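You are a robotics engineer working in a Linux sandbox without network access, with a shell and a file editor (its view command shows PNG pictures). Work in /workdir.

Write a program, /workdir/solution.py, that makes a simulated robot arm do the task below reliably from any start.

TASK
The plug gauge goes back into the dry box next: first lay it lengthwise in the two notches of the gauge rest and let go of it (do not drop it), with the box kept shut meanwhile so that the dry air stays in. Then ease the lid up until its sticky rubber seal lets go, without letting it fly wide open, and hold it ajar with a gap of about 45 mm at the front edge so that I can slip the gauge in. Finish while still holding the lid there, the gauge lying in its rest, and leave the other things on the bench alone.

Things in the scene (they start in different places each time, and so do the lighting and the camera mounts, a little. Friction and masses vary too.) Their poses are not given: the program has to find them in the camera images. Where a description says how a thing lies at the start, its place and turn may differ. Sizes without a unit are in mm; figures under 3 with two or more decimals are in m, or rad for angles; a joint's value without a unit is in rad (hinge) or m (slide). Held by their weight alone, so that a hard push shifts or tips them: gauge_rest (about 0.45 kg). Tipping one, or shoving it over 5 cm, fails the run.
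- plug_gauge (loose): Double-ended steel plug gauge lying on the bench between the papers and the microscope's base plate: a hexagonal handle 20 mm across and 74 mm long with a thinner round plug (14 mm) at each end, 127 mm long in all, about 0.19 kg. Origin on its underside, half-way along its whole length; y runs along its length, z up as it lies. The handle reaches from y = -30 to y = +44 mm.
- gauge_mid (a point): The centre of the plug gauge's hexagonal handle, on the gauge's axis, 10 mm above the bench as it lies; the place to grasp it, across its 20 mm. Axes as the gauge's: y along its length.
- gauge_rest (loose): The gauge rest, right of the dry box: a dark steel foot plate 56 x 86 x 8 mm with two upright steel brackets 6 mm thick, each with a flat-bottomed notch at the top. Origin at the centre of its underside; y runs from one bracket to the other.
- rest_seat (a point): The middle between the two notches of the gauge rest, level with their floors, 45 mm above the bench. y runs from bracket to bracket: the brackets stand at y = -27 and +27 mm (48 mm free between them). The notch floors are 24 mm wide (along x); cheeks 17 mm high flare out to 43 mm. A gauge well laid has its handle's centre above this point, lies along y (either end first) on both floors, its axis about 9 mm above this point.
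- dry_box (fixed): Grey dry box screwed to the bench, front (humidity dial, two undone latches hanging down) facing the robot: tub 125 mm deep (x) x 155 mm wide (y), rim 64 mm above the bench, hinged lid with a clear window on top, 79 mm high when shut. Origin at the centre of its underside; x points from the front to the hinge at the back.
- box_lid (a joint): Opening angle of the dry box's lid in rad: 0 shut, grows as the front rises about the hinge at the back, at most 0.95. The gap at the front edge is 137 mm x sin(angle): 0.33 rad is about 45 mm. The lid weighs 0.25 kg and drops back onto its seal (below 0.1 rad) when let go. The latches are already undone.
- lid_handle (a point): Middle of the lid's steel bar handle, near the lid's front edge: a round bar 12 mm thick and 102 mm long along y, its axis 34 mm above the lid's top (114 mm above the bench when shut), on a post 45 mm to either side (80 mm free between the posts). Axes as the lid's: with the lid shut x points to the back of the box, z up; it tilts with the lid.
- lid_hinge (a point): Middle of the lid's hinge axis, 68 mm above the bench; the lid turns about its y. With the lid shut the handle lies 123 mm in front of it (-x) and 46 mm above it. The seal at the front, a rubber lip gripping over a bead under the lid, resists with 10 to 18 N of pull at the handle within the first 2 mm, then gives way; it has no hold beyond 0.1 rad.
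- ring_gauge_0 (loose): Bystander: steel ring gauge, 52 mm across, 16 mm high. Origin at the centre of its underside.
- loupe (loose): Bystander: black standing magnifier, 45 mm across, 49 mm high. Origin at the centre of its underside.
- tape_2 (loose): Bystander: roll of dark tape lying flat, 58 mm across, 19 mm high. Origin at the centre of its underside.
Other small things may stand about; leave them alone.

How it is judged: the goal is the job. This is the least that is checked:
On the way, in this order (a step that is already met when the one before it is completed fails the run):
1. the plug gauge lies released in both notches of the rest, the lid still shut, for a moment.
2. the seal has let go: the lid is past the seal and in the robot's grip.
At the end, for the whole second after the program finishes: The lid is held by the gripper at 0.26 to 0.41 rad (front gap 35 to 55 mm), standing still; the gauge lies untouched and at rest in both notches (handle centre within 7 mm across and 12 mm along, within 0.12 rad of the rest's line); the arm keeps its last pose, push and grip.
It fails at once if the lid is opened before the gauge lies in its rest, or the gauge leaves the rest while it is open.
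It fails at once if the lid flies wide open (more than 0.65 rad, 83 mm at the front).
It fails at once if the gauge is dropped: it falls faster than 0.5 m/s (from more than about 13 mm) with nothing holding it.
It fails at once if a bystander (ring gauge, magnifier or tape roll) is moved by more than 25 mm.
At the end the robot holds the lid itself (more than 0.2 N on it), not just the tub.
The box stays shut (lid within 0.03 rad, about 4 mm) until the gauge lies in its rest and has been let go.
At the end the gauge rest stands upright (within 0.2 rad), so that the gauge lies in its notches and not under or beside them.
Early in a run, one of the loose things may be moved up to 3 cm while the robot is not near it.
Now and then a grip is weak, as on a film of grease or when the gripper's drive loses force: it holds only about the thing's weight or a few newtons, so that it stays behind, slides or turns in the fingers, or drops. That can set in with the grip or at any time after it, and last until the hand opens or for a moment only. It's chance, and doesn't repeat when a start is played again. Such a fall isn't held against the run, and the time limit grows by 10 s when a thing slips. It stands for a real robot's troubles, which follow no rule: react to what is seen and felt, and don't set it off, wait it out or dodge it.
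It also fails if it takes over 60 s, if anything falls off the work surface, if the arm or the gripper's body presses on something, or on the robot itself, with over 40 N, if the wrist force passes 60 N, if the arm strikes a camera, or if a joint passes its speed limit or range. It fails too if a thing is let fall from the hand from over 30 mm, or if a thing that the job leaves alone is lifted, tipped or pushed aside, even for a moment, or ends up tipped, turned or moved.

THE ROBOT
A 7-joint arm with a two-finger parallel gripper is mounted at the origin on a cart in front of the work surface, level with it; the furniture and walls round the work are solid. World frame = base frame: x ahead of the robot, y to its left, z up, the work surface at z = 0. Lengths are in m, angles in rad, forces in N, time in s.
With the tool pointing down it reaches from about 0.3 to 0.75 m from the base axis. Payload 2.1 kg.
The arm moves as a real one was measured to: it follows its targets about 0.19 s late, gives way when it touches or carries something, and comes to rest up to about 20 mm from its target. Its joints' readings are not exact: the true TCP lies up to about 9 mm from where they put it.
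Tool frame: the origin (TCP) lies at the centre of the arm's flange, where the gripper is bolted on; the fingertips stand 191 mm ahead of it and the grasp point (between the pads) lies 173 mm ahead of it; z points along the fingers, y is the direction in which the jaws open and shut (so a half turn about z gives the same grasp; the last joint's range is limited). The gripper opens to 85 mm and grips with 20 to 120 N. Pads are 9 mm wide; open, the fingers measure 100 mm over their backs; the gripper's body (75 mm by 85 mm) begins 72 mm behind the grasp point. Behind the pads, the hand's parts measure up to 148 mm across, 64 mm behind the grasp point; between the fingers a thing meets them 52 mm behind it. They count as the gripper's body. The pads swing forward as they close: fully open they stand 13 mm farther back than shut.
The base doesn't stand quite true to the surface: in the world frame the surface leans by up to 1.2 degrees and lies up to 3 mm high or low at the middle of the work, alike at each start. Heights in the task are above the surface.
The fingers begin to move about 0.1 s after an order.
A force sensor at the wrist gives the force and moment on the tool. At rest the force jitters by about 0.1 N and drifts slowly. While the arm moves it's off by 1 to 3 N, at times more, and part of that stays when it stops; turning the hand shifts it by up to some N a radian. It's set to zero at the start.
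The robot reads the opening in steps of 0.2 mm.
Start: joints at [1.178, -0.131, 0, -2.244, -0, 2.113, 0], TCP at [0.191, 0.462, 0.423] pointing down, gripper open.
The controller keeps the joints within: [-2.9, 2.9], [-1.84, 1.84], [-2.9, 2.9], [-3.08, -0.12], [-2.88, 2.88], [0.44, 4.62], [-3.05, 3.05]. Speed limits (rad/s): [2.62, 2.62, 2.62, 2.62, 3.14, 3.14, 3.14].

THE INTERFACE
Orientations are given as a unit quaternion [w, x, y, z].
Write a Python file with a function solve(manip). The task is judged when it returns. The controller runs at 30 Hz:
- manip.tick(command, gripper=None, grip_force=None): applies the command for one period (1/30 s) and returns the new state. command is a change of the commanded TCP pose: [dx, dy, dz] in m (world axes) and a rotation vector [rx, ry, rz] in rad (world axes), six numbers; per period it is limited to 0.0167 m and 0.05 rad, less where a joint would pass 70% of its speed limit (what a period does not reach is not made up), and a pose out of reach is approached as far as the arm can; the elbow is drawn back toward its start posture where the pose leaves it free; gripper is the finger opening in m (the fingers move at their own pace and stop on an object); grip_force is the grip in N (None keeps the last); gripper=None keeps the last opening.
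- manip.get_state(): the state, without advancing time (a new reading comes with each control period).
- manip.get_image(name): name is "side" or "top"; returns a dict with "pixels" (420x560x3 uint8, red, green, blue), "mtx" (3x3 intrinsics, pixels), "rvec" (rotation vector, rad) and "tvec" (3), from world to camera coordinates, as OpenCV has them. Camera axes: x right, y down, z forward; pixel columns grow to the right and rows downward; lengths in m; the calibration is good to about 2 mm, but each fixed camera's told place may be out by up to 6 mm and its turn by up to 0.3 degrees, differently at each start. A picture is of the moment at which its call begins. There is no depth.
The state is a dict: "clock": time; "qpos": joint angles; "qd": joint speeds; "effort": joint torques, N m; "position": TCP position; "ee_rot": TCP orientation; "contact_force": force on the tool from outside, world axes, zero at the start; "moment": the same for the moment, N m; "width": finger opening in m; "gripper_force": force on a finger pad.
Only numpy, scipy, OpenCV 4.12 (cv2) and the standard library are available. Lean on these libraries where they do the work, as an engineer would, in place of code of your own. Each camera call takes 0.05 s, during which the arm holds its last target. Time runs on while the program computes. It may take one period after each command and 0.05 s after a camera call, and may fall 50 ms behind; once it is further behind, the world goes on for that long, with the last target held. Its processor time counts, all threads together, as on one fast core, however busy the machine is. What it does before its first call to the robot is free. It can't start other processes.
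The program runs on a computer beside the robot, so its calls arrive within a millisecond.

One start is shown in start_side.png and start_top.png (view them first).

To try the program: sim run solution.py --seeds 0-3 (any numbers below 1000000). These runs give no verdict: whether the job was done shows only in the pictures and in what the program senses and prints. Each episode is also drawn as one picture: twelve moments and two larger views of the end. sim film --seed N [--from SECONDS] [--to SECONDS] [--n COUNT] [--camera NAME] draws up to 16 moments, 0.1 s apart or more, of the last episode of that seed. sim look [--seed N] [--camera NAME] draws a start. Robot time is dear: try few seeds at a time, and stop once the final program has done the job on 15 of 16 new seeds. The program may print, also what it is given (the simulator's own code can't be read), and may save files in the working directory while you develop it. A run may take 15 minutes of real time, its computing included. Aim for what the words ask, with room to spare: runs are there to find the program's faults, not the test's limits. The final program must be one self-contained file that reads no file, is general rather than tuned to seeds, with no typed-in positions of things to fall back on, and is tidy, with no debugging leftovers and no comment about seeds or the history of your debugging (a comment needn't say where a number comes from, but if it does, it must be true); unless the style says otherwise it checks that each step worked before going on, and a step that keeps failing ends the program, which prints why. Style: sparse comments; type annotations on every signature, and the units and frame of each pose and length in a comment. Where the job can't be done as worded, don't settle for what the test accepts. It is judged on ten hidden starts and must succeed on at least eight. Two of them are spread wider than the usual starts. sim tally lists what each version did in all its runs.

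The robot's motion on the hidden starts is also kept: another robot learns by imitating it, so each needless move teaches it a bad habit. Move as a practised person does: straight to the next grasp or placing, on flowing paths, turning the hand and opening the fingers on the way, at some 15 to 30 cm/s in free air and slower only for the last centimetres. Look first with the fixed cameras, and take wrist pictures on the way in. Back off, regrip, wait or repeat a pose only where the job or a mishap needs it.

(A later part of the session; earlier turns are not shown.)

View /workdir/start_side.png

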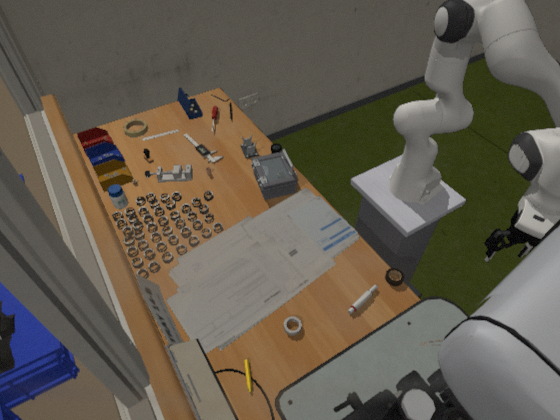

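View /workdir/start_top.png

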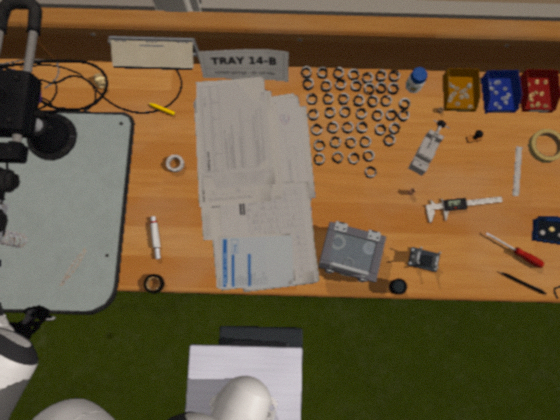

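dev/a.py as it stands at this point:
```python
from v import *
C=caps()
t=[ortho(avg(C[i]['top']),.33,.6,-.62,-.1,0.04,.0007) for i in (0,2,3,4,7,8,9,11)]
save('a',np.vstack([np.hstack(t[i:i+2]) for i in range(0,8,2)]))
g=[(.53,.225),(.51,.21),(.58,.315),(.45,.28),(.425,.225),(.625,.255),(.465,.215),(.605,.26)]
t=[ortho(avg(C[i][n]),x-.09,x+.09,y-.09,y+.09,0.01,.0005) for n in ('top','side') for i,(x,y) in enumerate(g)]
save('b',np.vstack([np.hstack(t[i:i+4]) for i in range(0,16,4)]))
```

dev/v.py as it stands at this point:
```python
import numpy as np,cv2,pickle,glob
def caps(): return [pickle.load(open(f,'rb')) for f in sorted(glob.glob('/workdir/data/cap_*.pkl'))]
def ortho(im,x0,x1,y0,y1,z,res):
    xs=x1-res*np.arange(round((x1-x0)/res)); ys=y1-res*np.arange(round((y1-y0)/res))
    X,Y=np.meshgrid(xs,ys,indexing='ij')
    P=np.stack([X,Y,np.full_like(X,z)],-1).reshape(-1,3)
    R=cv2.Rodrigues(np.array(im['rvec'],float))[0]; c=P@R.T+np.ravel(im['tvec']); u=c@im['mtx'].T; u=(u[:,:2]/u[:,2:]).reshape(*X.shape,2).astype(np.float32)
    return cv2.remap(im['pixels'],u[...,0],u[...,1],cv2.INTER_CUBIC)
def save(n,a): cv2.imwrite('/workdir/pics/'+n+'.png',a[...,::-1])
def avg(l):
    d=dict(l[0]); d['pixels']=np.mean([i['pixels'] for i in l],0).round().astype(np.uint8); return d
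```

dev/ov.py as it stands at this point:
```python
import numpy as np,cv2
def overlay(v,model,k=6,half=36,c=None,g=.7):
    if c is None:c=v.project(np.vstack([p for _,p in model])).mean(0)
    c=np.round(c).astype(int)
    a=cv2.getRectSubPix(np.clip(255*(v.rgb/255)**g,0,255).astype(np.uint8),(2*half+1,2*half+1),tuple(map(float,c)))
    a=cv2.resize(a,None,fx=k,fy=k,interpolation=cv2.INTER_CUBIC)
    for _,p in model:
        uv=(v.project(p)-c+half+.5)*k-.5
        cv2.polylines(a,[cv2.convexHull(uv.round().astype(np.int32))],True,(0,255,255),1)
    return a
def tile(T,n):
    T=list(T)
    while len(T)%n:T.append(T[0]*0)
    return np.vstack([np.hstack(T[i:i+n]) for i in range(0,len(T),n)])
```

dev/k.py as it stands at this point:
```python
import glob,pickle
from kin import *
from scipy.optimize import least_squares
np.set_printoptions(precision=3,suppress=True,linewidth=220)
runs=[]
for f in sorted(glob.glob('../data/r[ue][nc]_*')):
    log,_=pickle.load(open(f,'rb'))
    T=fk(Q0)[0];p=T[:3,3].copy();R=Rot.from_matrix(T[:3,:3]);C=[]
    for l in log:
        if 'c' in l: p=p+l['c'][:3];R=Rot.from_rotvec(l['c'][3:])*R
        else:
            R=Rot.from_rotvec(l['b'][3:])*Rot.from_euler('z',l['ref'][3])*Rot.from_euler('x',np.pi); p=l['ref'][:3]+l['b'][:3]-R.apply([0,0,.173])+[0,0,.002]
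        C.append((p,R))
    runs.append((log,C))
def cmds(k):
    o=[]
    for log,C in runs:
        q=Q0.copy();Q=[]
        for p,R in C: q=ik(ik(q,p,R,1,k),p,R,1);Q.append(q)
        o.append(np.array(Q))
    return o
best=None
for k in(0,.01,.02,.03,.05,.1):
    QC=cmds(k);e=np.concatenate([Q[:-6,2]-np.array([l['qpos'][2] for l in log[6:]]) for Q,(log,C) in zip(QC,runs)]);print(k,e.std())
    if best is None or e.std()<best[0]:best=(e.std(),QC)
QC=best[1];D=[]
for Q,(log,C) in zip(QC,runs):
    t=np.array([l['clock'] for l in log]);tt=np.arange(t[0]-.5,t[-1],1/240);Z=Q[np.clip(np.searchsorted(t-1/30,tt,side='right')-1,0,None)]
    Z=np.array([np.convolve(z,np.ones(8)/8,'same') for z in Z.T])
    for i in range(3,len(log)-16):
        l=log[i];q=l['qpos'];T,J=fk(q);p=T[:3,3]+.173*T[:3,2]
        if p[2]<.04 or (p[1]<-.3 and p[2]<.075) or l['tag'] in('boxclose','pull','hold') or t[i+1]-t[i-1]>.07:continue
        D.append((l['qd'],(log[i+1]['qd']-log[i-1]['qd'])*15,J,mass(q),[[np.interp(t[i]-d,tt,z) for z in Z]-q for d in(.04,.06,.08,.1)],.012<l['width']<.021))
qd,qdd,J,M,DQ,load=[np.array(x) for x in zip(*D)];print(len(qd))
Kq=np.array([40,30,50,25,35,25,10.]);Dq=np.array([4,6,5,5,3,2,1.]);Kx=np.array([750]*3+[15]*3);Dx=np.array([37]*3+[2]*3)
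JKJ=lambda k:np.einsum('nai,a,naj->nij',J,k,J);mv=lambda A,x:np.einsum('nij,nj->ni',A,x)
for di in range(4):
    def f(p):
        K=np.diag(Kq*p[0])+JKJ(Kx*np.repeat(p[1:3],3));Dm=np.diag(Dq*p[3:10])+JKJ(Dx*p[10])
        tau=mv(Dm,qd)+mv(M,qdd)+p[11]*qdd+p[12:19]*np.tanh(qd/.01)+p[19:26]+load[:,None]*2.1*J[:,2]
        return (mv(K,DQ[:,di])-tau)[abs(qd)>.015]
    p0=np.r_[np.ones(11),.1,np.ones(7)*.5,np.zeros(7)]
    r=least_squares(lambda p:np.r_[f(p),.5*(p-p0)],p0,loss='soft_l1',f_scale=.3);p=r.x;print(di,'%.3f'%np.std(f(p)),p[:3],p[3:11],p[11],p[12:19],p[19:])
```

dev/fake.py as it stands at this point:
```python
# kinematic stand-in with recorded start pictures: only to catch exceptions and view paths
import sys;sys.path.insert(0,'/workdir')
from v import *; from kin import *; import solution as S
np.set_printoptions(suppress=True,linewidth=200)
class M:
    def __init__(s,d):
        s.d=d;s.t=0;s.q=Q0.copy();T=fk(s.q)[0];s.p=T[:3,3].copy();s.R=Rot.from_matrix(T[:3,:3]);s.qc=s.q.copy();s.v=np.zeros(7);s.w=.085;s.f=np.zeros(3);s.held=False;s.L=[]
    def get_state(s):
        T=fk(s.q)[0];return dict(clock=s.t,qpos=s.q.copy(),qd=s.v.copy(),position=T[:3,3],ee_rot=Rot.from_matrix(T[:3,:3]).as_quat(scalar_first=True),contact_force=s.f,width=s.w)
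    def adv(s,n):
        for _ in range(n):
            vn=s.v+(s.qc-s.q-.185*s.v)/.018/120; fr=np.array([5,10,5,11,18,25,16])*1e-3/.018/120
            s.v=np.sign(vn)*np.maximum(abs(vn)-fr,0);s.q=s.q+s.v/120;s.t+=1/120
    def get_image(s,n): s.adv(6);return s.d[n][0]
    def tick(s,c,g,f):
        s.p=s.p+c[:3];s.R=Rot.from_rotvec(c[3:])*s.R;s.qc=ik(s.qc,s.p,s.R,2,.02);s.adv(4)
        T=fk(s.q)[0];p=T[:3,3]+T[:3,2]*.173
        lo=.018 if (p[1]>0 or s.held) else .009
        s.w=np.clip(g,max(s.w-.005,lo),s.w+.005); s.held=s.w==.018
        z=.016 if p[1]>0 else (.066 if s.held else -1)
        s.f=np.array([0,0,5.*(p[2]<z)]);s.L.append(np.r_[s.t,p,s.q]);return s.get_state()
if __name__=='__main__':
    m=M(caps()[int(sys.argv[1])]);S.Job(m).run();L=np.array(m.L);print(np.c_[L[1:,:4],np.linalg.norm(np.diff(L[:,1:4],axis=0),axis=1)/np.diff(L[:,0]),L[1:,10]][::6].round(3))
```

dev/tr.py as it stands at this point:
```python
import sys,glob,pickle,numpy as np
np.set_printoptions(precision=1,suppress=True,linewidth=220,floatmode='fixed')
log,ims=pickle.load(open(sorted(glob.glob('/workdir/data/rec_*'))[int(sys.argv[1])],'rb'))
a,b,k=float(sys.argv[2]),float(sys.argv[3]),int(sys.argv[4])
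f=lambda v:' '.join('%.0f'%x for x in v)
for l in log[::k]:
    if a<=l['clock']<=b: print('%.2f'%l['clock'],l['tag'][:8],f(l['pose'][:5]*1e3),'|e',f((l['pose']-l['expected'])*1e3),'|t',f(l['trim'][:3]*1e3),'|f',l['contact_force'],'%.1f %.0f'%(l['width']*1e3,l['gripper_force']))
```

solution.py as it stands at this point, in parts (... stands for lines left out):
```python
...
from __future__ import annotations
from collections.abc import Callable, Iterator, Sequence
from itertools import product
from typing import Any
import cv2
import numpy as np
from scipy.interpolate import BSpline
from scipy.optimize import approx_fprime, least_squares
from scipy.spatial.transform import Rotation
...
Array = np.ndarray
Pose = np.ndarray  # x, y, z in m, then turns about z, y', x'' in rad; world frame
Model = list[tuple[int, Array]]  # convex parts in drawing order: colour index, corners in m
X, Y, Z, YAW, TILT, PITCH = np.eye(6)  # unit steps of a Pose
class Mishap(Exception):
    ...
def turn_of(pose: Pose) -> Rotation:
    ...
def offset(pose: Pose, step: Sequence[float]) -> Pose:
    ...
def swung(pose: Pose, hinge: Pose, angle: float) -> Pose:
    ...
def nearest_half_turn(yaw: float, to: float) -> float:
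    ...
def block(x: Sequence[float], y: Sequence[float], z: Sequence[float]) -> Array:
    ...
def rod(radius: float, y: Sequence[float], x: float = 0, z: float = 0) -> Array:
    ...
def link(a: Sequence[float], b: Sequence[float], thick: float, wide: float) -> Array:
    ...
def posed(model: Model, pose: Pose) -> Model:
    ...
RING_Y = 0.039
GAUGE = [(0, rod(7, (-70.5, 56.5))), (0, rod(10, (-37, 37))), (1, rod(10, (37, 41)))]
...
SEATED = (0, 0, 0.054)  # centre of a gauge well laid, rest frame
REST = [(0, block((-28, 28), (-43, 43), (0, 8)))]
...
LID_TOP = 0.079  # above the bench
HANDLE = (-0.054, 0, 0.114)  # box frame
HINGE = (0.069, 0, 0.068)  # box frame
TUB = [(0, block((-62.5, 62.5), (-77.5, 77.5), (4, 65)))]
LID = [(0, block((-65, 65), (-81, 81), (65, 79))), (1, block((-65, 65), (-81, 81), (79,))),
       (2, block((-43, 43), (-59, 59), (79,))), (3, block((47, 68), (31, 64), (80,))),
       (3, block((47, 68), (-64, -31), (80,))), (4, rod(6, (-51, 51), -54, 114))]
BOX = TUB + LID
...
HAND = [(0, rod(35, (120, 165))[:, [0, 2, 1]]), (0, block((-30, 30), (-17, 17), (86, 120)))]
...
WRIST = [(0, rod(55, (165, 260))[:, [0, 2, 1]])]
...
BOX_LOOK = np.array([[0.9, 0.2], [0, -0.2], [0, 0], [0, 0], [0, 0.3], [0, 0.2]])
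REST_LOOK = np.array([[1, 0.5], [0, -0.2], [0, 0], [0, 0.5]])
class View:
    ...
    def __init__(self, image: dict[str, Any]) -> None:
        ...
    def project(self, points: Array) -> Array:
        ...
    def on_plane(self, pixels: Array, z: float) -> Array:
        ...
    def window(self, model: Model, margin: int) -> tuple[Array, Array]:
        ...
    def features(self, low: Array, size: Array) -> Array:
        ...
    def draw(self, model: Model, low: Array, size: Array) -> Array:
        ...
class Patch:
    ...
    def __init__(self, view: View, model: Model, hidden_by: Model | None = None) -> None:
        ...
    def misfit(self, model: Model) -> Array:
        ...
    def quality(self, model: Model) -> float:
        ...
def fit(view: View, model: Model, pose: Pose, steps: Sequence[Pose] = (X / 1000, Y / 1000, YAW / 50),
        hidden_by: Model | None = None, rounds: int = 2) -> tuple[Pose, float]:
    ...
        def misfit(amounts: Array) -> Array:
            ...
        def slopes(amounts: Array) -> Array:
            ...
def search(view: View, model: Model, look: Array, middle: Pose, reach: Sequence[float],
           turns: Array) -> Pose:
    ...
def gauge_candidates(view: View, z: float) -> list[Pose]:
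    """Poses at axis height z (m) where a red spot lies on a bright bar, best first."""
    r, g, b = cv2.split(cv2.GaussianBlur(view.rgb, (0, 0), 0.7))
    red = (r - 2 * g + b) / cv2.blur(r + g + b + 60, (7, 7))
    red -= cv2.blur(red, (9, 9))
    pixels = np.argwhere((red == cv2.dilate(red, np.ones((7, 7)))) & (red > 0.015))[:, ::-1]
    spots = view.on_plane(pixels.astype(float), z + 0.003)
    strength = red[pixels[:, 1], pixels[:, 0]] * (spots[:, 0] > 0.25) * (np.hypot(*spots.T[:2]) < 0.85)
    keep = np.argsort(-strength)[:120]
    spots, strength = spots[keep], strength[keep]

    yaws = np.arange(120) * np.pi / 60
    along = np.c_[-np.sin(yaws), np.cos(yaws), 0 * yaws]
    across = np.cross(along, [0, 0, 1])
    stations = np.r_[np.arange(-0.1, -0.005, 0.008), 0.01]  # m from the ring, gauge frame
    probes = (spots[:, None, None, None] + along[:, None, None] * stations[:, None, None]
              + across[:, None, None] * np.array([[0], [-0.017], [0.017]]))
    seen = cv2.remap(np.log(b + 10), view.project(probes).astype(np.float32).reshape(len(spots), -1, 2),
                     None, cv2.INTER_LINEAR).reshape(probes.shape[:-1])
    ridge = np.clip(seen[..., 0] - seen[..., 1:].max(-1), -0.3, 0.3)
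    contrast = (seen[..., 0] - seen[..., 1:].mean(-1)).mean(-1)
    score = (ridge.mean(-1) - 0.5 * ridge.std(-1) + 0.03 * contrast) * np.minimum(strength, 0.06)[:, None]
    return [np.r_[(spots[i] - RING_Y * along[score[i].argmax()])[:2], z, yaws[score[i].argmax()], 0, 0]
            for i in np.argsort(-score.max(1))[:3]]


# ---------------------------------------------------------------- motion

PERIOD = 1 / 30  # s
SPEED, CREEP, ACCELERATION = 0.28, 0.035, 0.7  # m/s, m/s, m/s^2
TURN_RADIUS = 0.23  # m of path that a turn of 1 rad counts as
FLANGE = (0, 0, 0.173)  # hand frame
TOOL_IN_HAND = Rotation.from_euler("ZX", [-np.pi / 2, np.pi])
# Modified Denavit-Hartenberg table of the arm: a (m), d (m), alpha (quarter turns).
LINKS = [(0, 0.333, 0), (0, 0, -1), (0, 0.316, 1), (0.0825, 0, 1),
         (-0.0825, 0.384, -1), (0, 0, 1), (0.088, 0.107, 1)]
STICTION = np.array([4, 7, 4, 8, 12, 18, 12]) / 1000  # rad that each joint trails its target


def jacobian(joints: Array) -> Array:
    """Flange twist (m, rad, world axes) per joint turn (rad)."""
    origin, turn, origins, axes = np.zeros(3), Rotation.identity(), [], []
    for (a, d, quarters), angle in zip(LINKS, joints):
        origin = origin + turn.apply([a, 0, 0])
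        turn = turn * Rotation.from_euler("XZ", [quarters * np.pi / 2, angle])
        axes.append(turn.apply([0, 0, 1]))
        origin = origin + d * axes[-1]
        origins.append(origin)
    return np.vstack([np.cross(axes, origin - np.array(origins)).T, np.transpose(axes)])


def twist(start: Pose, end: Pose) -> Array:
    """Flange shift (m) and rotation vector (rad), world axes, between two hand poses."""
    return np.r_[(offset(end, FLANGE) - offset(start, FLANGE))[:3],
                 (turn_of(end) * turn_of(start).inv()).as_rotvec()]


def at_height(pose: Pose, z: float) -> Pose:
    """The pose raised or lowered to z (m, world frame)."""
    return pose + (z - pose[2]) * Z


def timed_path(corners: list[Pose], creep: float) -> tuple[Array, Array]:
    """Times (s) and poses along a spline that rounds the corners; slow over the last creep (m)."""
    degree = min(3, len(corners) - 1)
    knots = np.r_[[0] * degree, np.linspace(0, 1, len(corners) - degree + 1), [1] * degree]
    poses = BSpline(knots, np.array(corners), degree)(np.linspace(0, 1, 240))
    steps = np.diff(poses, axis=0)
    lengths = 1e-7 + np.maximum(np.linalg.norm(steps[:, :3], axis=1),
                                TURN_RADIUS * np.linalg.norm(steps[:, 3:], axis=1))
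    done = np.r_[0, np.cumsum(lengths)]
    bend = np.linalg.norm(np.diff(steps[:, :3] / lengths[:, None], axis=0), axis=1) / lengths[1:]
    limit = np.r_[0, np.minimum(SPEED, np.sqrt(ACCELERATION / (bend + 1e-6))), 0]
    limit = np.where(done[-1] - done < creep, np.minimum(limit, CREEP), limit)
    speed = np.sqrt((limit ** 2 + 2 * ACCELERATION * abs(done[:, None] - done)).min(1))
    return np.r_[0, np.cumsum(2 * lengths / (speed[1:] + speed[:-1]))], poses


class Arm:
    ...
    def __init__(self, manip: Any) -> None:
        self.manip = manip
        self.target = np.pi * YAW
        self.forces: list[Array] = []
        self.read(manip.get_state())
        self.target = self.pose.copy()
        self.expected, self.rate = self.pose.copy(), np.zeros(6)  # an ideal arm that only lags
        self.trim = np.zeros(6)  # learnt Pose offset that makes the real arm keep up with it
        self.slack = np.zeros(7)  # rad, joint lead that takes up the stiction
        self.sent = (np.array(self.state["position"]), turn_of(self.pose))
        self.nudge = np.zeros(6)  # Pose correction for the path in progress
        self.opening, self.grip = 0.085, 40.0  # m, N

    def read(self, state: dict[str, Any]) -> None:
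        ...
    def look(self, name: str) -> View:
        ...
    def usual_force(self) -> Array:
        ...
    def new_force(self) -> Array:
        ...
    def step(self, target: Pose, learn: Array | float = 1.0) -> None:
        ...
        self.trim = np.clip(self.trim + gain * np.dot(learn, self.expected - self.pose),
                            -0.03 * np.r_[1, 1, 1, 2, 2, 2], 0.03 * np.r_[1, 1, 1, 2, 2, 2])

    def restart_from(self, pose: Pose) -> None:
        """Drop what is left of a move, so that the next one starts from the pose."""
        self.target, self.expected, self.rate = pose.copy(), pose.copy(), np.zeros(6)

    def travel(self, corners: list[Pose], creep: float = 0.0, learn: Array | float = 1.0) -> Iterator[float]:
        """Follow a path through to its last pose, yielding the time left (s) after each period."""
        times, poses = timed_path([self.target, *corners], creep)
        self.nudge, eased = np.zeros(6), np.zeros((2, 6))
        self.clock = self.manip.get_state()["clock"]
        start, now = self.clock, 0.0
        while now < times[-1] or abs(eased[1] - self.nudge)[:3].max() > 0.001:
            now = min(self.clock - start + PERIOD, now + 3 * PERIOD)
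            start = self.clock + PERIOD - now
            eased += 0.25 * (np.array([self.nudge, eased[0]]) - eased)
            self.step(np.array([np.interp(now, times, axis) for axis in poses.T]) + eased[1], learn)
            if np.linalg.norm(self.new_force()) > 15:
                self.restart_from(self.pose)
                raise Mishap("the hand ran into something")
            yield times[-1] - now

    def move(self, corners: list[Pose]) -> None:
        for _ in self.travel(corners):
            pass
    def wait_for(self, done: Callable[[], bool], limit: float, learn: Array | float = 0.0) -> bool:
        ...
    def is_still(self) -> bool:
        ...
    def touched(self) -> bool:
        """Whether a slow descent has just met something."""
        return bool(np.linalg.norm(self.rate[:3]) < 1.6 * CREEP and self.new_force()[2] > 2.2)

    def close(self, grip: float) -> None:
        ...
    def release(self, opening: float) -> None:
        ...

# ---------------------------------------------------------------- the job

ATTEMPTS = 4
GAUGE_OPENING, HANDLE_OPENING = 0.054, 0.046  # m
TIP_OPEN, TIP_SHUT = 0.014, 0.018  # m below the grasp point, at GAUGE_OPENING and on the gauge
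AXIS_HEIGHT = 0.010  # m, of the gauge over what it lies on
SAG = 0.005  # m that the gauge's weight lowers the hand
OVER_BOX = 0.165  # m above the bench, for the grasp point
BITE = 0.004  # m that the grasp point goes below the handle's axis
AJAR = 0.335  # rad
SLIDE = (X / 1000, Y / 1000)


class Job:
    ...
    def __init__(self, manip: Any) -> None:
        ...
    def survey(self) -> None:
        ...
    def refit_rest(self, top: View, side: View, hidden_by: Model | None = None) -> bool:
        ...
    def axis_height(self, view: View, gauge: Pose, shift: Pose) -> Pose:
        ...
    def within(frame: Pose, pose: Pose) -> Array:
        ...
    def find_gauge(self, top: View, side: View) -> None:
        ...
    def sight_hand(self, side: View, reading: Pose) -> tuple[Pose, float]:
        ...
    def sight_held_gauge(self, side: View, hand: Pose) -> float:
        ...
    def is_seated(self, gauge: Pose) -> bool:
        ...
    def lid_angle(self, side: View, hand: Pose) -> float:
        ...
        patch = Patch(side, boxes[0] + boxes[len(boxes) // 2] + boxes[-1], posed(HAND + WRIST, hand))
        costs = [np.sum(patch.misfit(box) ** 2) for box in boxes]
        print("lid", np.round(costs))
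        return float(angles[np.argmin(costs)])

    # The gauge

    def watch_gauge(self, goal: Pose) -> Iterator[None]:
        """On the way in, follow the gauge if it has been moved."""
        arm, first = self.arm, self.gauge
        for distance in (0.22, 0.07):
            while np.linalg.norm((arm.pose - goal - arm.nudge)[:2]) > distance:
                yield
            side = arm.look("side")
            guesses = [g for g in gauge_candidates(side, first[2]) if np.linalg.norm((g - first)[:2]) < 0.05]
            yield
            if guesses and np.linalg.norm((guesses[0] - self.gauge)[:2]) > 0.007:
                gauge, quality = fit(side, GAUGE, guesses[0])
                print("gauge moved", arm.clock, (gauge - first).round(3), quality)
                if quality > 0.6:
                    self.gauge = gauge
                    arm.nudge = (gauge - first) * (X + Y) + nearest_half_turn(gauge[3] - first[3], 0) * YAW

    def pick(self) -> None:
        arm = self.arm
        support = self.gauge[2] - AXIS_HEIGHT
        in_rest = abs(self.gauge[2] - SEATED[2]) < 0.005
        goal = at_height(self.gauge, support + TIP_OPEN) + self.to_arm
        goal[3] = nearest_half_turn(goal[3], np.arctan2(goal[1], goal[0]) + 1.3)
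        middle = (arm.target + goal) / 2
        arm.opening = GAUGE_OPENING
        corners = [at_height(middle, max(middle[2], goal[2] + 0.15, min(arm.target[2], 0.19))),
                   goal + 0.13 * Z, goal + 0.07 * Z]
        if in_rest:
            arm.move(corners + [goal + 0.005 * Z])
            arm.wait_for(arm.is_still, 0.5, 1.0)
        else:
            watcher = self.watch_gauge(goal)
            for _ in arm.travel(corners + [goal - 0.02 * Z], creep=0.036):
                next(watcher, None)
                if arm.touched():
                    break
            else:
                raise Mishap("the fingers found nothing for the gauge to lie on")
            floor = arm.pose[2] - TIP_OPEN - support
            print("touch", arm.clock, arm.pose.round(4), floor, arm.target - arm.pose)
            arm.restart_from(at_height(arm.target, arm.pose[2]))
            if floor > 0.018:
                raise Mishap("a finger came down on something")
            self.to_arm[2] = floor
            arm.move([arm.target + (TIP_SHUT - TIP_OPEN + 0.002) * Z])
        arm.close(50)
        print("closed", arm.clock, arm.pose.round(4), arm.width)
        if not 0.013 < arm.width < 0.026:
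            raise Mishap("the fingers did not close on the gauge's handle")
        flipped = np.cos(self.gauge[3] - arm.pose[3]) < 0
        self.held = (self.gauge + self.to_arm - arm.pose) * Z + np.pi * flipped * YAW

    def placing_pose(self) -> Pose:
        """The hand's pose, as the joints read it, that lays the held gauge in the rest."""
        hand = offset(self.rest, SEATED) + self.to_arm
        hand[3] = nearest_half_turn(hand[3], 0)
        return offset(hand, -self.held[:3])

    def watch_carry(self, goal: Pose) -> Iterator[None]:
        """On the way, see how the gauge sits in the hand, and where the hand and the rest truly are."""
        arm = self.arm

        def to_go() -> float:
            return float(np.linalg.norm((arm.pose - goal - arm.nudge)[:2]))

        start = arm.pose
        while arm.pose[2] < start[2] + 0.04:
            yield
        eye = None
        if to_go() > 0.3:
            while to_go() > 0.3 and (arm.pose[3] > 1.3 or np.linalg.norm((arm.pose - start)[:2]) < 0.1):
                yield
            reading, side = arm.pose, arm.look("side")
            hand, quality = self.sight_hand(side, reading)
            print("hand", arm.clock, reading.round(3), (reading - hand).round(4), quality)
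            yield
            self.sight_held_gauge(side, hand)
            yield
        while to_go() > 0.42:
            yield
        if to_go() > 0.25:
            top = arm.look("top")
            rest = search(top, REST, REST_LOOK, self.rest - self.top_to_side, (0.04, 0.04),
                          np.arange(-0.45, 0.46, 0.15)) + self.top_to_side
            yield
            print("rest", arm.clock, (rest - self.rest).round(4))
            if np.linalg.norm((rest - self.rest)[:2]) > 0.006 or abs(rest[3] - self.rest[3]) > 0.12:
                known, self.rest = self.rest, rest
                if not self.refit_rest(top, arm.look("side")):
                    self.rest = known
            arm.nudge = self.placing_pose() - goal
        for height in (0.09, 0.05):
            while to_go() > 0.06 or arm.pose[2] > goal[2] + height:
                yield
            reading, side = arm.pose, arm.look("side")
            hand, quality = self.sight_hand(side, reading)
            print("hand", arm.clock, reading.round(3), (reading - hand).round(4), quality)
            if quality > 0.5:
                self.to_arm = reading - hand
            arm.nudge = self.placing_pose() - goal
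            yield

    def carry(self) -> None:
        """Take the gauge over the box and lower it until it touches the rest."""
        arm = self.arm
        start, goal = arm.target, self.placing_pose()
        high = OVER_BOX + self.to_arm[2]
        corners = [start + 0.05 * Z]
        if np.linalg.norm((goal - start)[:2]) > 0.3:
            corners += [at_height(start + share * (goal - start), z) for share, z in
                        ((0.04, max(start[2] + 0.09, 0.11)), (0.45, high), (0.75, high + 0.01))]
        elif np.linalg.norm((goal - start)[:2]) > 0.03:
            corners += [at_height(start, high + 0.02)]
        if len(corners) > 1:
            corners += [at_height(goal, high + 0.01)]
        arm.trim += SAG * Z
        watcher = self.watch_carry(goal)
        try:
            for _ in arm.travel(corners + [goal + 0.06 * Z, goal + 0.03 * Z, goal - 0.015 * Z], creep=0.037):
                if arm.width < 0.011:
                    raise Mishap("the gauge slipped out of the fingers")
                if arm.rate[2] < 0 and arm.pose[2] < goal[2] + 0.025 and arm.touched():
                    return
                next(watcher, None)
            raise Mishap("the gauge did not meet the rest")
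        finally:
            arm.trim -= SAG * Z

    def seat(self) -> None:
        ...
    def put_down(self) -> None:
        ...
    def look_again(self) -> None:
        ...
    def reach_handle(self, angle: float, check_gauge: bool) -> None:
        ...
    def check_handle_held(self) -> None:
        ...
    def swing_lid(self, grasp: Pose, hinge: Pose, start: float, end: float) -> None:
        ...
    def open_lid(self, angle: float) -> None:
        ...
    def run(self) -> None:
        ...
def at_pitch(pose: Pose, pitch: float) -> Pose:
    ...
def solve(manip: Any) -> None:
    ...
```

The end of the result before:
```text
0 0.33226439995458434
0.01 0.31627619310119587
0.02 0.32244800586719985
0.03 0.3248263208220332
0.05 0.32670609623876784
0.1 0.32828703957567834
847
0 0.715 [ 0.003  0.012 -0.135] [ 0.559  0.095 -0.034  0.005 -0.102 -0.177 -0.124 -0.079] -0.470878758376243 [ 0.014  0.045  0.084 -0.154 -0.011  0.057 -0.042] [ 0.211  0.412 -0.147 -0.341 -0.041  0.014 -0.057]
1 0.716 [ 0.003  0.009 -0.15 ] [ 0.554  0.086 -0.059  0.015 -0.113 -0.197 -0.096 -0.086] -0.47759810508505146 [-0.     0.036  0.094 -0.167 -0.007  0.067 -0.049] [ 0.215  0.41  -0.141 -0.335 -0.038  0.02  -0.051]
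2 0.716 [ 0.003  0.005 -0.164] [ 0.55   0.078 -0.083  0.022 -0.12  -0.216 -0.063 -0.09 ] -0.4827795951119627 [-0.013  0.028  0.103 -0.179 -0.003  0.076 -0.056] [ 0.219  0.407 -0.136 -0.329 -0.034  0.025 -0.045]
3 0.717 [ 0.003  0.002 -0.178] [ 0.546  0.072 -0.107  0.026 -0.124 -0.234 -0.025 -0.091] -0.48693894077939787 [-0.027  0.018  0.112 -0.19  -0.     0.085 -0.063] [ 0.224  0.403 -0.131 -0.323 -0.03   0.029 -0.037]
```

```bash
cd /workdir/dev; python3 - <<'E'
s=open('k.py').read()
a=s.index('def cmds');b=s.index('qd,qdd,J,M')
s=s[:a]+'''D=[]
for log,C in runs:
    t=np.array([l['clock'] for l in log]);CP=np.array([c[0] for c in C]);CR=Rot.concatenate([c[1] for c in C])
    from scipy.spatial.transform import Slerp
    sl=Slerp(t,CR)
    for i in range(5,len(log)-16):
        l=log[i];q=l['qpos'];T,J=fk(q);p=T[:3,3]+.173*T[:3,2]
        if p[2]<.04 or (p[1]<-.3 and p[2]<.075) or l['tag'] in('boxclose','pull','hold') or t[i+1]-t[i-4]>.17:continue
        D.append((l['qd'],(log[i+1]['qd']-log[i-1]['qd'])*15,J,mass(q),[ik(q,np.array([np.interp(t[i]-d,t,z) for z in CP.T]),sl(t[i]-d),2)-q for d in(.04,.06,.08,.1)],.012<l['width']<.021))
'''+s[b:]
s=s.replace("return (mv(K,DQ[:,di])-tau)[abs(qd)>.015]","return (mv(J,DQ[:,di]-np.linalg.solve(K,tau[...,None])[...,0])*[1e3,1e3,1e3,200,200,200])[np.linalg.norm(qd,axis=1)>.08].ravel()")
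s=s.replace(".5*(p-p0)","5*(p-p0)").replace("f_scale=.3","f_scale=3").replace("'%.3f'%np.std(f(p))","f(p).reshape(-1,6).std(0)")
open('k.py','w').write(s)
E
python3 k.py
```

```text
788
0 [1.504 1.44  2.303 1.073 1.144 1.415] [0.657 0.423 0.801] [1.325 0.853 0.929 0.821 1.317 0.972 0.862 0.986] 0.11383544876586853 [0.813 0.88  0.744 0.706 0.464 0.506 0.41 ] [-0.405 -1.019  0.513  0.661 -0.172 -0.11   0.02 ]
1 [1.385 1.171 2.043 1.027 1.076 1.355] [0.723 0.477 0.921] [1.217 0.87  0.781 0.847 1.274 0.92  0.813 0.991] 0.06932794665072577 [0.845 0.949 0.69  0.769 0.511 0.559 0.463] [-0.479 -1.208  0.679  0.796 -0.18  -0.107  0.021]
2 [1.343 1.083 1.965 1.009 1.05  1.353] [0.824 0.545 1.066] [1.111 0.912 0.685 0.892 1.256 0.877 0.776 0.979] 0.02082723568815794 [0.874 1.037 0.619 0.86  0.575 0.636 0.533] [-0.596 -1.45   0.883  0.969 -0.194 -0.11   0.024]
3 [1.378 1.192 2.066 1.017 1.06  1.403] [0.973 0.627 1.238] [1.007 0.981 0.619 0.956 1.258 0.825 0.746 0.939] -0.03906805227383931 [0.896 1.147 0.524 0.983 0.664 0.746 0.623] [-0.769 -1.752  1.148  1.186 -0.215 -0.126  0.031]
```

```bash
cd /workdir/dev; cat >> k.py <<'E'
def f(p):
    K=np.diag(Kq*.8)+JKJ(np.repeat([400,15],3));Dm=np.diag(p[:7])+JKJ(np.repeat([37,2],3));Mm=np.diag(p[7:14])+JKJ(np.repeat([p[14],0],3))
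    tau=mv(Dm,qd)+mv(Mm,qdd)+p[15:22]*np.tanh(qd/.01)+p[22:29]+load[:,None]*2.1*J[:,2]
    return (mv(J,DQ[:,2]-np.linalg.solve(K,tau[...,None])[...,0])*[1e3,1e3,1e3,200,200,200])[np.linalg.norm(qd,axis=1)>.08].ravel()
p0=np.r_[Dq,.3,.5,.3,.2,.05,.05,.05,3,np.ones(7)*.6,np.zeros(7)]
p=least_squares(lambda p:np.r_[f(p),3*(p-p0)],p0,loss='soft_l1',f_scale=3).x;print(f(p).reshape(-1,6).std(0),p[:7],p[7:15],p[15:22],p[22:])
E
python3 k.py | tail -1
```

```text
[1.285 1.094 1.875 0.988 1.061 1.415] [2.924 5.257 3.844 4.294 3.307 1.683 0.545] [ 0.248  0.899  0.56  -0.006  0.086  0.07   0.012  3.712] [0.857 0.977 0.522 0.849 0.589 0.62  0.525] [-0.689 -1.412  0.984  0.942 -0.215 -0.111 -0.01 ]
```

```bash
cd /workdir/dev; python3 - <<'E'
s=open('p2.py').read()
a=s.index('STICTION =');b=s.index('def jacobian')
s=s[:a]+'''DELAY = 0.08  # s from a command to the drives
SMOOTHING = 14.0  # rad/s, bandwidth of the planned motion
# The arm as a spring, damper and mass: per joint (N m, rad), then at the flange (N, m; N m, rad).
SPRING = ([32, 24, 40, 20, 28, 20, 8], [400] * 3 + [15] * 3)
DAMPER = ([3, 5.3, 3.8, 4.3, 3.3, 1.7, 0.55], [37] * 3 + [2] * 3)
MASS = ([0.25, 0.8, 0.5, 0.05, 0.08, 0.07, 0.02], [3.7] * 3 + [0] * 3)
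FRICTION = 0.85 * np.array([0.85, 0.95, 0.55, 0.85, 0.55, 0.6, 0.5])  # N m
OWN_LOAD, GAUGE_LOAD = 2.0, 2.0  # N of weight that the controller does not carry by itself


'''+s[b:]
a=s.index('def twist');b=s.index('def at_height')
s=s[:a]+'''def flange_motion(pose: Pose) -> Array:
    """Matrix from a small change of the hand's Pose to the flange's twist (m, rad, world axes)."""
    turn = turn_of(pose)
    axes = np.array([[0, 0, 1], [-np.sin(pose[3]), np.cos(pose[3]), 0], turn.apply([1, 0, 0])])
    return np.block([[np.eye(3), np.cross(axes, turn.apply(FLANGE)).T], [np.zeros((3, 3)), axes.T]])


'''+s[b:]
s=s.replace("SPEED, CREEP, ACCELERATION = 0.28, 0.035, 0.7","SPEED, CREEP, ACCELERATION = 0.28, 0.022, 0.7").replace("TURN_RADIUS = 0.23","TURN_RADIUS = 0.245")
s=s.replace("    limit = np.where(done[-1] - done < creep, np.minimum(limit, CREEP), limit)\n","    limit = np.minimum(limit, CREEP + 5 * np.maximum(done[-1] - done - creep, 0))\n")
a=s.index('        self.expected, self.rate = self.pose.copy()');b=s.index('        self.sent = (np.array')
s=s[:a]+'''        self.restart_from(self.pose)
        self.trim = np.zeros(6)  # learnt Pose offset that keeps the arm on the plan
        self.load = OWN_LOAD
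'''+s[b:]
a=s.index('    def step(');b=s.index('    def travel')
s=s[:a]+'''    def lead(self, acceleration: Array, error: Array) -> Array:
        """Flange twist (m, rad, world axes) by which the command must lead to drive the plan."""
        slopes, motion = jacobian(self.state["qpos"]), flange_motion(self.plan)
        to_joints = np.linalg.pinv(slopes)
        spring, damper, mass = (np.diag(joints) + slopes.T @ np.diag(flange) @ slopes
                                for joints, flange in (SPRING, DAMPER, MASS))
        speeds = self.state["qd"] + to_joints @ (motion @ self.rate - slopes @ self.state["qd"])
        torque = (damper @ speeds + mass @ to_joints @ motion @ acceleration + self.load * slopes[2]
                  + FRICTION * np.tanh((speeds + 2 * to_joints @ motion @ error) / 0.015))
        return slopes @ np.linalg.solve(spring, torque)

    def step(self, target: Pose, learn: Array | float = 1.0) -> None:
        """One period towards a pose; learn (a factor or 6x6 projector) selects what is corrected."""
        now = self.manip.get_state()["clock"] + PERIOD
        span, before = min(now - self.planned[-1][0], 0.15), self.rate
        for share in np.linspace(0.05, 0.95, 10):
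            goal = self.target + share * (target - self.target)
            self.rate = self.rate + span / 10 * SMOOTHING * (SMOOTHING * (goal - self.plan) - 2 * self.rate)
            self.plan = self.plan + span / 10 * self.rate
        self.target = target
        self.planned = self.planned[-6:] + [(now, self.plan)]
        times, plans = zip(*self.planned)
        self.expected = np.array([np.interp(self.clock - DELAY, times, axis) for axis in np.transpose(plans)])
        error = np.dot(learn, self.expected - self.pose)
        pace = np.linalg.norm(self.rate * [1, 1, 1, 0.15, 0.15, 0.15])
        bound = np.repeat([0.03, 0.06], 3)
        self.trim = np.clip(self.trim + 3 * PERIOD / (1 + (pace / 0.15) ** 2) * error, -bound, bound)

        wanted, lead = self.plan + self.trim, self.lead((self.rate - before) / span, error)
        shift = offset(wanted, FLANGE)[:3] + lead[:3] - self.sent[0]
        turn = (Rotation.from_rotvec(lead[3:]) * turn_of(wanted) * self.sent[1].inv()).as_rotvec()
        shift /= max(1, np.linalg.norm(shift) / 0.0165)
        turn /= max(1, np.linalg.norm(turn) / 0.0495)
        self.sent = (self.sent[0] + shift, Rotation.from_rotvec(turn) * self.sent[1])
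        self.read(self.manip.tick(np.r_[shift, turn], self.opening, self.grip))

    def restart_from(self, pose: Pose) -> None:
        """Drop what is left of a move, so that the next one starts from the pose."""
        self.target, self.plan, self.rate = pose, pose, np.zeros(6)
        self.planned = [(self.clock, pose)]

'''+s[b:]
s=s.replace('''        self.clock = self.manip.get_state()["clock"]
        start, now = self.clock, 0.0
        while now < times[-1] or abs(eased[1] - self.nudge)[:3].max() > 0.001:
            now = min(self.clock - start + PERIOD, now + 3 * PERIOD)
            start = self.clock + PERIOD - now
''','''        now = 0.0
        while now < times[-1] or abs(eased[1] - self.nudge)[:3].max() > 0.001:
            gap = self.manip.get_state()["clock"] + PERIOD - self.planned[-1][0]
            now += min(gap, 0.15) if now else PERIOD
''')
s=s.replace('''            if np.linalg.norm(self.new_force()) > 15:
                self.restart_from(self.pose)
                raise Mishap("the hand ran into something")
            yield times[-1] - now
''','''            yield times[-1] - now
            if np.linalg.norm(self.new_force()) > 15:
                self.restart_from(self.pose)
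                raise Mishap("the hand ran into something")
''')
s=s.replace("< 1.6 * CREEP and","< 0.07 and")
s=s.replace("arm.trim += SAG * Z","arm.load = OWN_LOAD + GAUGE_LOAD").replace("arm.trim -= SAG * Z","arm.load = OWN_LOAD").replace("SAG = 0.005  # m that the gauge's weight lowers the hand\n","")
s=s.replace("[goal - 0.02 * Z], creep=0.036","[goal - 0.015 * Z], creep=0.028").replace("goal - 0.015 * Z], creep=0.037","goal - 0.015 * Z], creep=0.022")
s=s.replace("self.to_arm[2] = floor\n","self.to_arm[2] = floor - 0.003\n").replace("self.held = (self.gauge + self.to_arm - arm.pose) * Z","self.held = (self.gauge + self.to_arm + 0.003 * Z - arm.pose) * Z")
open('p2.py','w').write(s)
s=open('fake.py').read()
a=s.index('    def adv');b=s.index('    def get_image')
s=s[:a]+'''    def adv(s,n):
        for _ in range(n):
            s.H.append(s.qc);J=fk(s.q)[1];Mm=mass(s.q)+.03*np.eye(7)
            K=np.diag(np.array([40,30,50,25,35,25,10.])*.82)+J.T@np.diag([410]*3+[16]*3)@J;D=np.diag([4.4,5.5,3.4,4.5,3.7,1.75,.78])+J.T@np.diag([36]*3+[2]*3)@J
            F=np.array([.87,1.04,.62,.86,.57,.64,.53])*FS;tau=K@(s.H[max(-8,-len(s.H))]-s.q)-J[2]*(2.8+2*s.held);vn=s.v
            for _ in range(5): vn=np.linalg.solve(Mm*120+D+np.diag(F/np.maximum(abs(vn),.002)),Mm@s.v*120+tau)
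            s.v=vn;s.q=s.q+s.v/120;s.t+=1/120
'''+s[b:]
s=s.replace("s.L=[]","s.L=[];s.H=[]").replace("class M:","FS=float(sys.argv[2])\nclass M:").replace("s.L.append(np.r_[s.t,p,s.q])","s.L.append(np.r_[s.t,p,s.j.arm.pose-s.j.arm.expected,c])")
s=s[:s.index("    m=M(")]+'''    m=M(caps()[int(sys.argv[1])]);m.j=S.Job(m);m.j.sight_hand=lambda s,r:(r-m.j.to_arm,1);m.j.run();L=np.array(m.L)
    V=np.diff(L[:,1:4],axis=0)/np.diff(L[:,:1],axis=0)
    for l,v in list(zip(L[1:],V))[::5]: print('%.2f'%l[0],(l[1:4]*1e3).round(),(v*1e3).round())
    print(np.abs(L[:,10:]).max(0))
'''
s=s.replace("(v*1e3).round())","(v*1e3).round(),(l[4:10]*1e3).round())").replace("s.j.arm.pose-s.j.arm.expected","s.j.arm.pose-s.j.arm.expected")
open('fake.py','w').write(s)
E
cat p1.py p2.py > ../solution.py; python3 fake.py 0 1
cat > hv.py <<'E'
import sys;sys.path.insert(0,'/workdir')
from v import *;from solution import *;from ov import *
def rec(i): return pickle.load(open(sorted(glob.glob('/workdir/data/rec_*'))[i],'rb'))
def hp(st):
    t=Rotation.from_quat(st['ee_rot'],scalar_first=True)*TOOL_IN_HAND.inv();return np.r_[st['position']-t.apply(FLANGE),t.as_euler('ZYX')]
if __name__=='__main__':
    T=[]
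    for i in map(int,sys.argv[1:]):
      for tag,n,st,im,J in rec(i)[1]:
        if n=='side' and tag in('watch_carry','watch_gauge'):
            v=View(im);T.append(overlay(v,[],5,36,v.project(hp(st)[:3]) if tag=='watch_carry' else v.project(J['gauge'][:3])))
    save('a',tile(T,4))
E
python3 hv.py 0 1
```

View /workdir/pics/a.png

```text
survey 0.09999999999999999 [ 0.4299 -0.2502  0.      0.2273  0.      0.    ] [ 0.4028 -0.472   0.     -0.0811  0.      0.    ] [0.5328 0.217  0.01   0.3634 0.     0.    ] [ 0.0028 -0.0103  0.      0.      0.      0.    ]
touch 3.7333333333333227 [0.5308 0.2232 0.0155 0.3625 0.0006 0.0005] 0.001492699827201972 [ 0.00035339 -0.00005723 -0.00435523  0.00085885 -0.00062598 -0.00046748]
closed 4.300000000000003 [ 0.5335  0.2232  0.0212  0.3628 -0.0064 -0.0059] 0.018
hand 5.300000000000053 [0.512 0.122 0.117 0.301 0.001 0.003] [-0.0017  0.0062 -0.0015  0.      0.      0.    ] 1
held [ 0.      0.0053 -0.0104] 0.428 0.7 [-0.45  0.16  0.52  0.41  0.11  0.17  0.28  0.2   0.3   0.48  0.63  0.68  0.65  0.53  0.39  0.5   0.46  0.45  0.46  0.59  0.54]
rest 6.066666666666758 [-0.  0.  0. -0.  0.  0.]
hand 7.5000000000001625 [ 0.403 -0.451  0.15  -0.069  0.006 -0.002] [-0.0017  0.0062 -0.0015  0.      0.      0.    ] 1
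hand 7.78333333333351 [ 0.403 -0.46   0.107 -0.07   0.     0.008] [-0.0017  0.0062 -0.0015  0.      0.      0.    ] 1
seat 8.500000000000158 [-0.0004  0.0003  0.0037 -0.0032 -0.002   0.0009] [0.  0.  2.5]
seated? [-0.0006  0.0033  0.     -0.0463]
9.23333333333345 0.6543094457291694
seated? [ 0.0012  0.0183  0.     -0.0971]
9.383333333333441 0.6415844095949852
handle 11.033333333333347 [-0.      0.      0.0027 -0.0009 -0.0014  0.0009]
seated? [ 0.0059  0.039   0.     -0.0382]
11.033333333333347 0.7469132162062394
seal 11.783333333333305 0.044997802635100975 0.008818188297611102
ajar 13.74999999999986 [ 0.0193  0.0032  0.0381  0.0083  0.3303 -0.0045] [-0.0008 -0.0014  0.      0.0083 -0.0047 -0.0045] [0. 0. 0.]
lid [ 77.  79.  82.  87.  92.  97.  99. 103. 105. 107. 110. 112. 114. 117. 119. 123. 125. 128. 130. 133. 136. 138. 140. 141.]
0.0
0.17 [191. 461. 249.] [-2. -5. -7.] [-0. -0. -1.  1. -0.  2.]
0.33 [193. 460. 248.] [ 22. -13.  -5.] [-0. -0. -1. -0. -0.  3.]
0.50 [203. 454. 245.] [ 87. -55. -29.] [  2.  -1.  -1. -14.  -1.   4.]
0.67 [223. 440. 238.] [ 144. -102.  -49.] [  5.  -3.  -2. -31.  -2.   4.]
0.83 [249. 422. 229.] [ 154. -113.  -53.] [  6.  -4.  -3. -38.  -2.   4.]
1.00 [274. 402. 221.] [ 150. -113.  -47.] [  5.  -5.  -2. -36.  -2.   3.]
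1.17 [300. 384. 213.] [ 156. -110.  -51.] [  3.  -4.  -1. -32.  -2.   2.]
1.33 [326. 366. 204.] [ 159. -111.  -57.] [  3.  -4.  -0. -29.  -2.   2.]
1.50 [352. 346. 194.] [ 158. -115.  -57.] [  2.  -4.  -1. -25.  -1.   2.]
1.72 [386. 324. 183.] [ 162. -107.  -51.] [-1. -2. -0.  9.  2.  0.]
1.88 [414. 304. 174.] [ 172. -123.  -61.] [  1.  -2.  -0. -10.   2.  -1.]
2.05 [442. 284. 163.] [ 164. -115.  -68.] [  2.  -3.  -1. -19.   3.  -1.]
2.22 [469. 265. 150.] [ 160. -110.  -82.] [  2.  -3.  -1. -19.   4.  -1.]
2.43 [500. 245. 128.] [ 123.  -77. -121.] [-1. -1. -1.  4.  5. -2.]
2.60 [516. 233. 100.] [  77.  -57. -207.] [-3.  1. -3.  7.  4.  0.]
2.77 [523. 227.  65.] [  20.  -20. -189.] [-5.  2. -5. 18.  5. -4.]
2.93 [525. 225.  43.] [ 16.  -7. -92.] [-5.  2. -3. 21.  5. -7.]
3.10 [528. 226.  34.] [ 15.   4. -33.] [-3.  2.  1. 17.  2. -4.]
3.27 [530. 225.  30.] [ 11.  -8. -22.] [-1.  2.  3. 10. -0.  1.]
3.43 [531. 224.  26.] [  1.  -8. -33.] [-0.  1.  3.  3. -1.  3.]
3.60 [531. 223.  20.] [ -1.  -1. -35.] [-0. -0.  1. -0. -0.  2.]
3.77 [531. 223.  15.] [  0.   2. -28.] [-0.  0.  0. -1.  1.  0.]
3.93 [532. 223.  15.] [18. -5. 27.] [ 0. -0. -2. -0.  0. -3.]
4.10 [533. 223.  20.] [ 3.  4. 23.] [ 2. -0.  0. -0. -5. -6.]
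4.27 [534. 223.  21.] [-1.  2. -0.] [ 3. -0.  0. -0. -7. -6.]
4.43 [533. 223.  22.] [ -2. -11.  12.] [ 2.  0. -0. -1. -6. -6.]
4.60 [533. 223.  30.] [ 2.  0. 84.] [ 2. -1.  2. -2. -3. -6.]
4.77 [534. 221.  54.] [ -3. -29. 174.] [ 3. -0.  7.  4. -3. -2.]
4.93 [531. 206.  81.] [ -28. -135.  152.] [ 2. -2.  8.  4. -3.  2.]
5.10 [524. 172. 102.] [ -50. -242.  104.] [ 1. -7.  6. -2. -1.  2.]
5.27 [514. 130. 115.] [ -57. -255.   66.] [ -1. -10.   2.  -2.   1.   3.]
5.48 [503.  79. 128.] [ -51. -236.   54.] [-2. -5. -1. -3. -1.  7.]
5.65 [494.  33. 137.] [ -53. -282.   56.] [-2. -4. -2. -6.  4.  5.]
5.82 [485. -13. 146.] [ -52. -274.   50.] [-2. -5. -1. -9.  3.  8.]
5.98 [477. -58. 153.] [ -49. -266.   39.] [-2. -5. -0. -9.  0.  9.]
6.20 [ 467. -112.  159.] [ -48. -263.   21.] [-1.  0. -1. -6. -3.  7.]
6.37 [ 457. -161.  164.] [ -64. -313.   30.] [-2. -1. -1. -6. -5.  6.]
6.53 [ 447. -211.  168.] [ -59. -293.   23.] [-3. -5. -0. -9. -5.  4.]
6.70 [ 438. -258.  171.] [ -51. -275.   14.] [ -4.  -5.   1. -10.  -6.   3.]
6.87 [ 430. -304.  173.] [ -48. -273.    6.] [ -3.  -4.   1. -11.  -3.   1.]
7.03 [ 422. -350.  173.] [ -50. -278.   -3.] [ -3.  -4.   0. -11.   1.  -4.]
7.20 [ 413. -396.  171.] [ -47. -274.  -20.] [ -3.  -4.   0. -12.   6. -10.]
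7.37 [ 406. -434.  163.] [ -36. -187.  -70.] [ -2.  -2.  -2.  -7.   9. -11.]
7.58 [ 402. -456.  140.] [ -11.  -59. -128.] [-1.  5. -4.  2.  6. -2.]
7.75 [ 403. -459.  112.] [   9.  -17. -182.] [ 2. 10. -4. 10.  1.  7.]
7.97 [ 402. -463.   83.] [ -6. -15. -96.] [ 1.  8. -4. 10.  5.  4.]
8.13 [ 401. -466.   73.] [ -1. -20. -35.] [ 0.  6. -2.  7.  4.  2.]
8.30 [ 401. -469.   70.] [ -2. -17. -14.] [0. 2. 1. 3. 1. 1.]
8.47 [ 400. -471.   67.] [ -3.  -4. -23.] [-0.  0.  2. -2. -2.  1.]
8.63 [ 400. -471.   63.] [ -4.   2. -19.] [-0.  0. -1. -3. -2.  0.]
8.80 [ 401. -472.   66.] [  3. -10.  46.] [ 0. -1. -1. -3. -2. -2.]
8.97 [ 401. -472.   84.] [  0.   3. 149.] [ 0. -1.  4.  6. -3. -4.]
9.13 [ 401. -469.  118.] [  7.  36. 230.] [ 0. -0.  9. 10. -5. -2.]
9.35 [ 401. -451.  157.] [ -3. 116. 119.] [  2.   1.  10.  11. -10.   2.]
9.57 [ 392. -409.  174.] [-47. 236.  45.] [-1. -1.  4.  5.  4. -0.]
9.73 [ 386. -361.  176.] [-29. 311.  -9.] [-2.  3.  0.  7. 15. -2.]
9.90 [ 382. -311.  171.] [-26. 271. -42.] [-1.  8. -3. 15.  7.  8.]
10.07 [ 378. -280.  158.] [-18. 133. -96.] [-1.  5. -6. 12.  0.  6.]
10.23 [ 376. -266.  140.] [  -5.   54. -110.] [-0. -2. -7.  2. -0.  1.]
10.40 [ 377. -261.  127.] [  4.  23. -54.] [ 0. -4. -4. -6.  2. -1.]
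10.57 [ 377. -258.  122.] [  3.  13. -18.] [ 1. -2.  1. -6.  1. -1.]
10.73 [ 377. -257.  119.] [ -4.   7. -21.] [ 1. -1.  3. -4. -2.  0.]
10.90 [ 376. -256.  115.] [ -6.   3. -18.] [ 0. -0.  3. -1. -3.  1.]
11.12 [ 375. -256.  113.] [ -2.   0. -10.] [-0.  0.  2. -1. -1.  1.]
11.28 [ 375. -256.  113.] [-1. -1. -1.] [-0.  0.  1. -0.  1.  1.]
11.45 [ 375. -256.  112.] [-1. -2. -1.] [0. 0. 0. 0. 0. 0.]
11.62 [ 376. -257.  113.] [10. -4. 15.] [ 0. -0. -0.  1. -1. -1.]
11.78 [ 377. -257.  118.] [10. -3. 33.] [ 0. -1. -0.  5. -3. -2.]
11.95 [ 377. -254.  125.] [-8. 37. 57.] [ -2.   0.   1.   5. -69.   8.]
12.12 [ 381. -252.  131.] [27. -7. 17.] [  1.   3.   8.   6. -26.  12.]
12.28 [ 382. -254.  131.] [-2. -9. -7.] [ 2.  1.  5.  7. -6.  5.]
12.45 [ 383. -254.  132.] [ 9.  3. 14.] [-0.  0.  1.  8.  5.  3.]
12.62 [ 386. -254.  137.] [22.  5. 35.] [-1. -0. -1.  8.  8.  4.]
12.78 [ 390. -253.  143.] [23.  2. 36.] [-0. -0. -1.  8.  7.  3.]
12.95 [ 393. -253.  148.] [16.  4. 22.] [-0. -0. -0.  9.  5.  0.]
13.12 [ 394. -252.  149.] [ 3. -0.  5.] [-0. -1. -0. 10. -0. -1.]
13.28 [ 394. -253.  150.] [-1. -3.  2.] [-1. -1. -1. 10. -3. -2.]
13.45 [ 394. -253.  150.] [ 0. -1.  2.] [-1. -1. -0.  9. -4. -3.]
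13.62 [ 394. -253.  150.] [1. 0. 1.] [-1. -1. -0.  8. -5. -4.]
[0.01589864 0.01618389 0.01638803 0.01766334 0.04830934 0.04949872]
```

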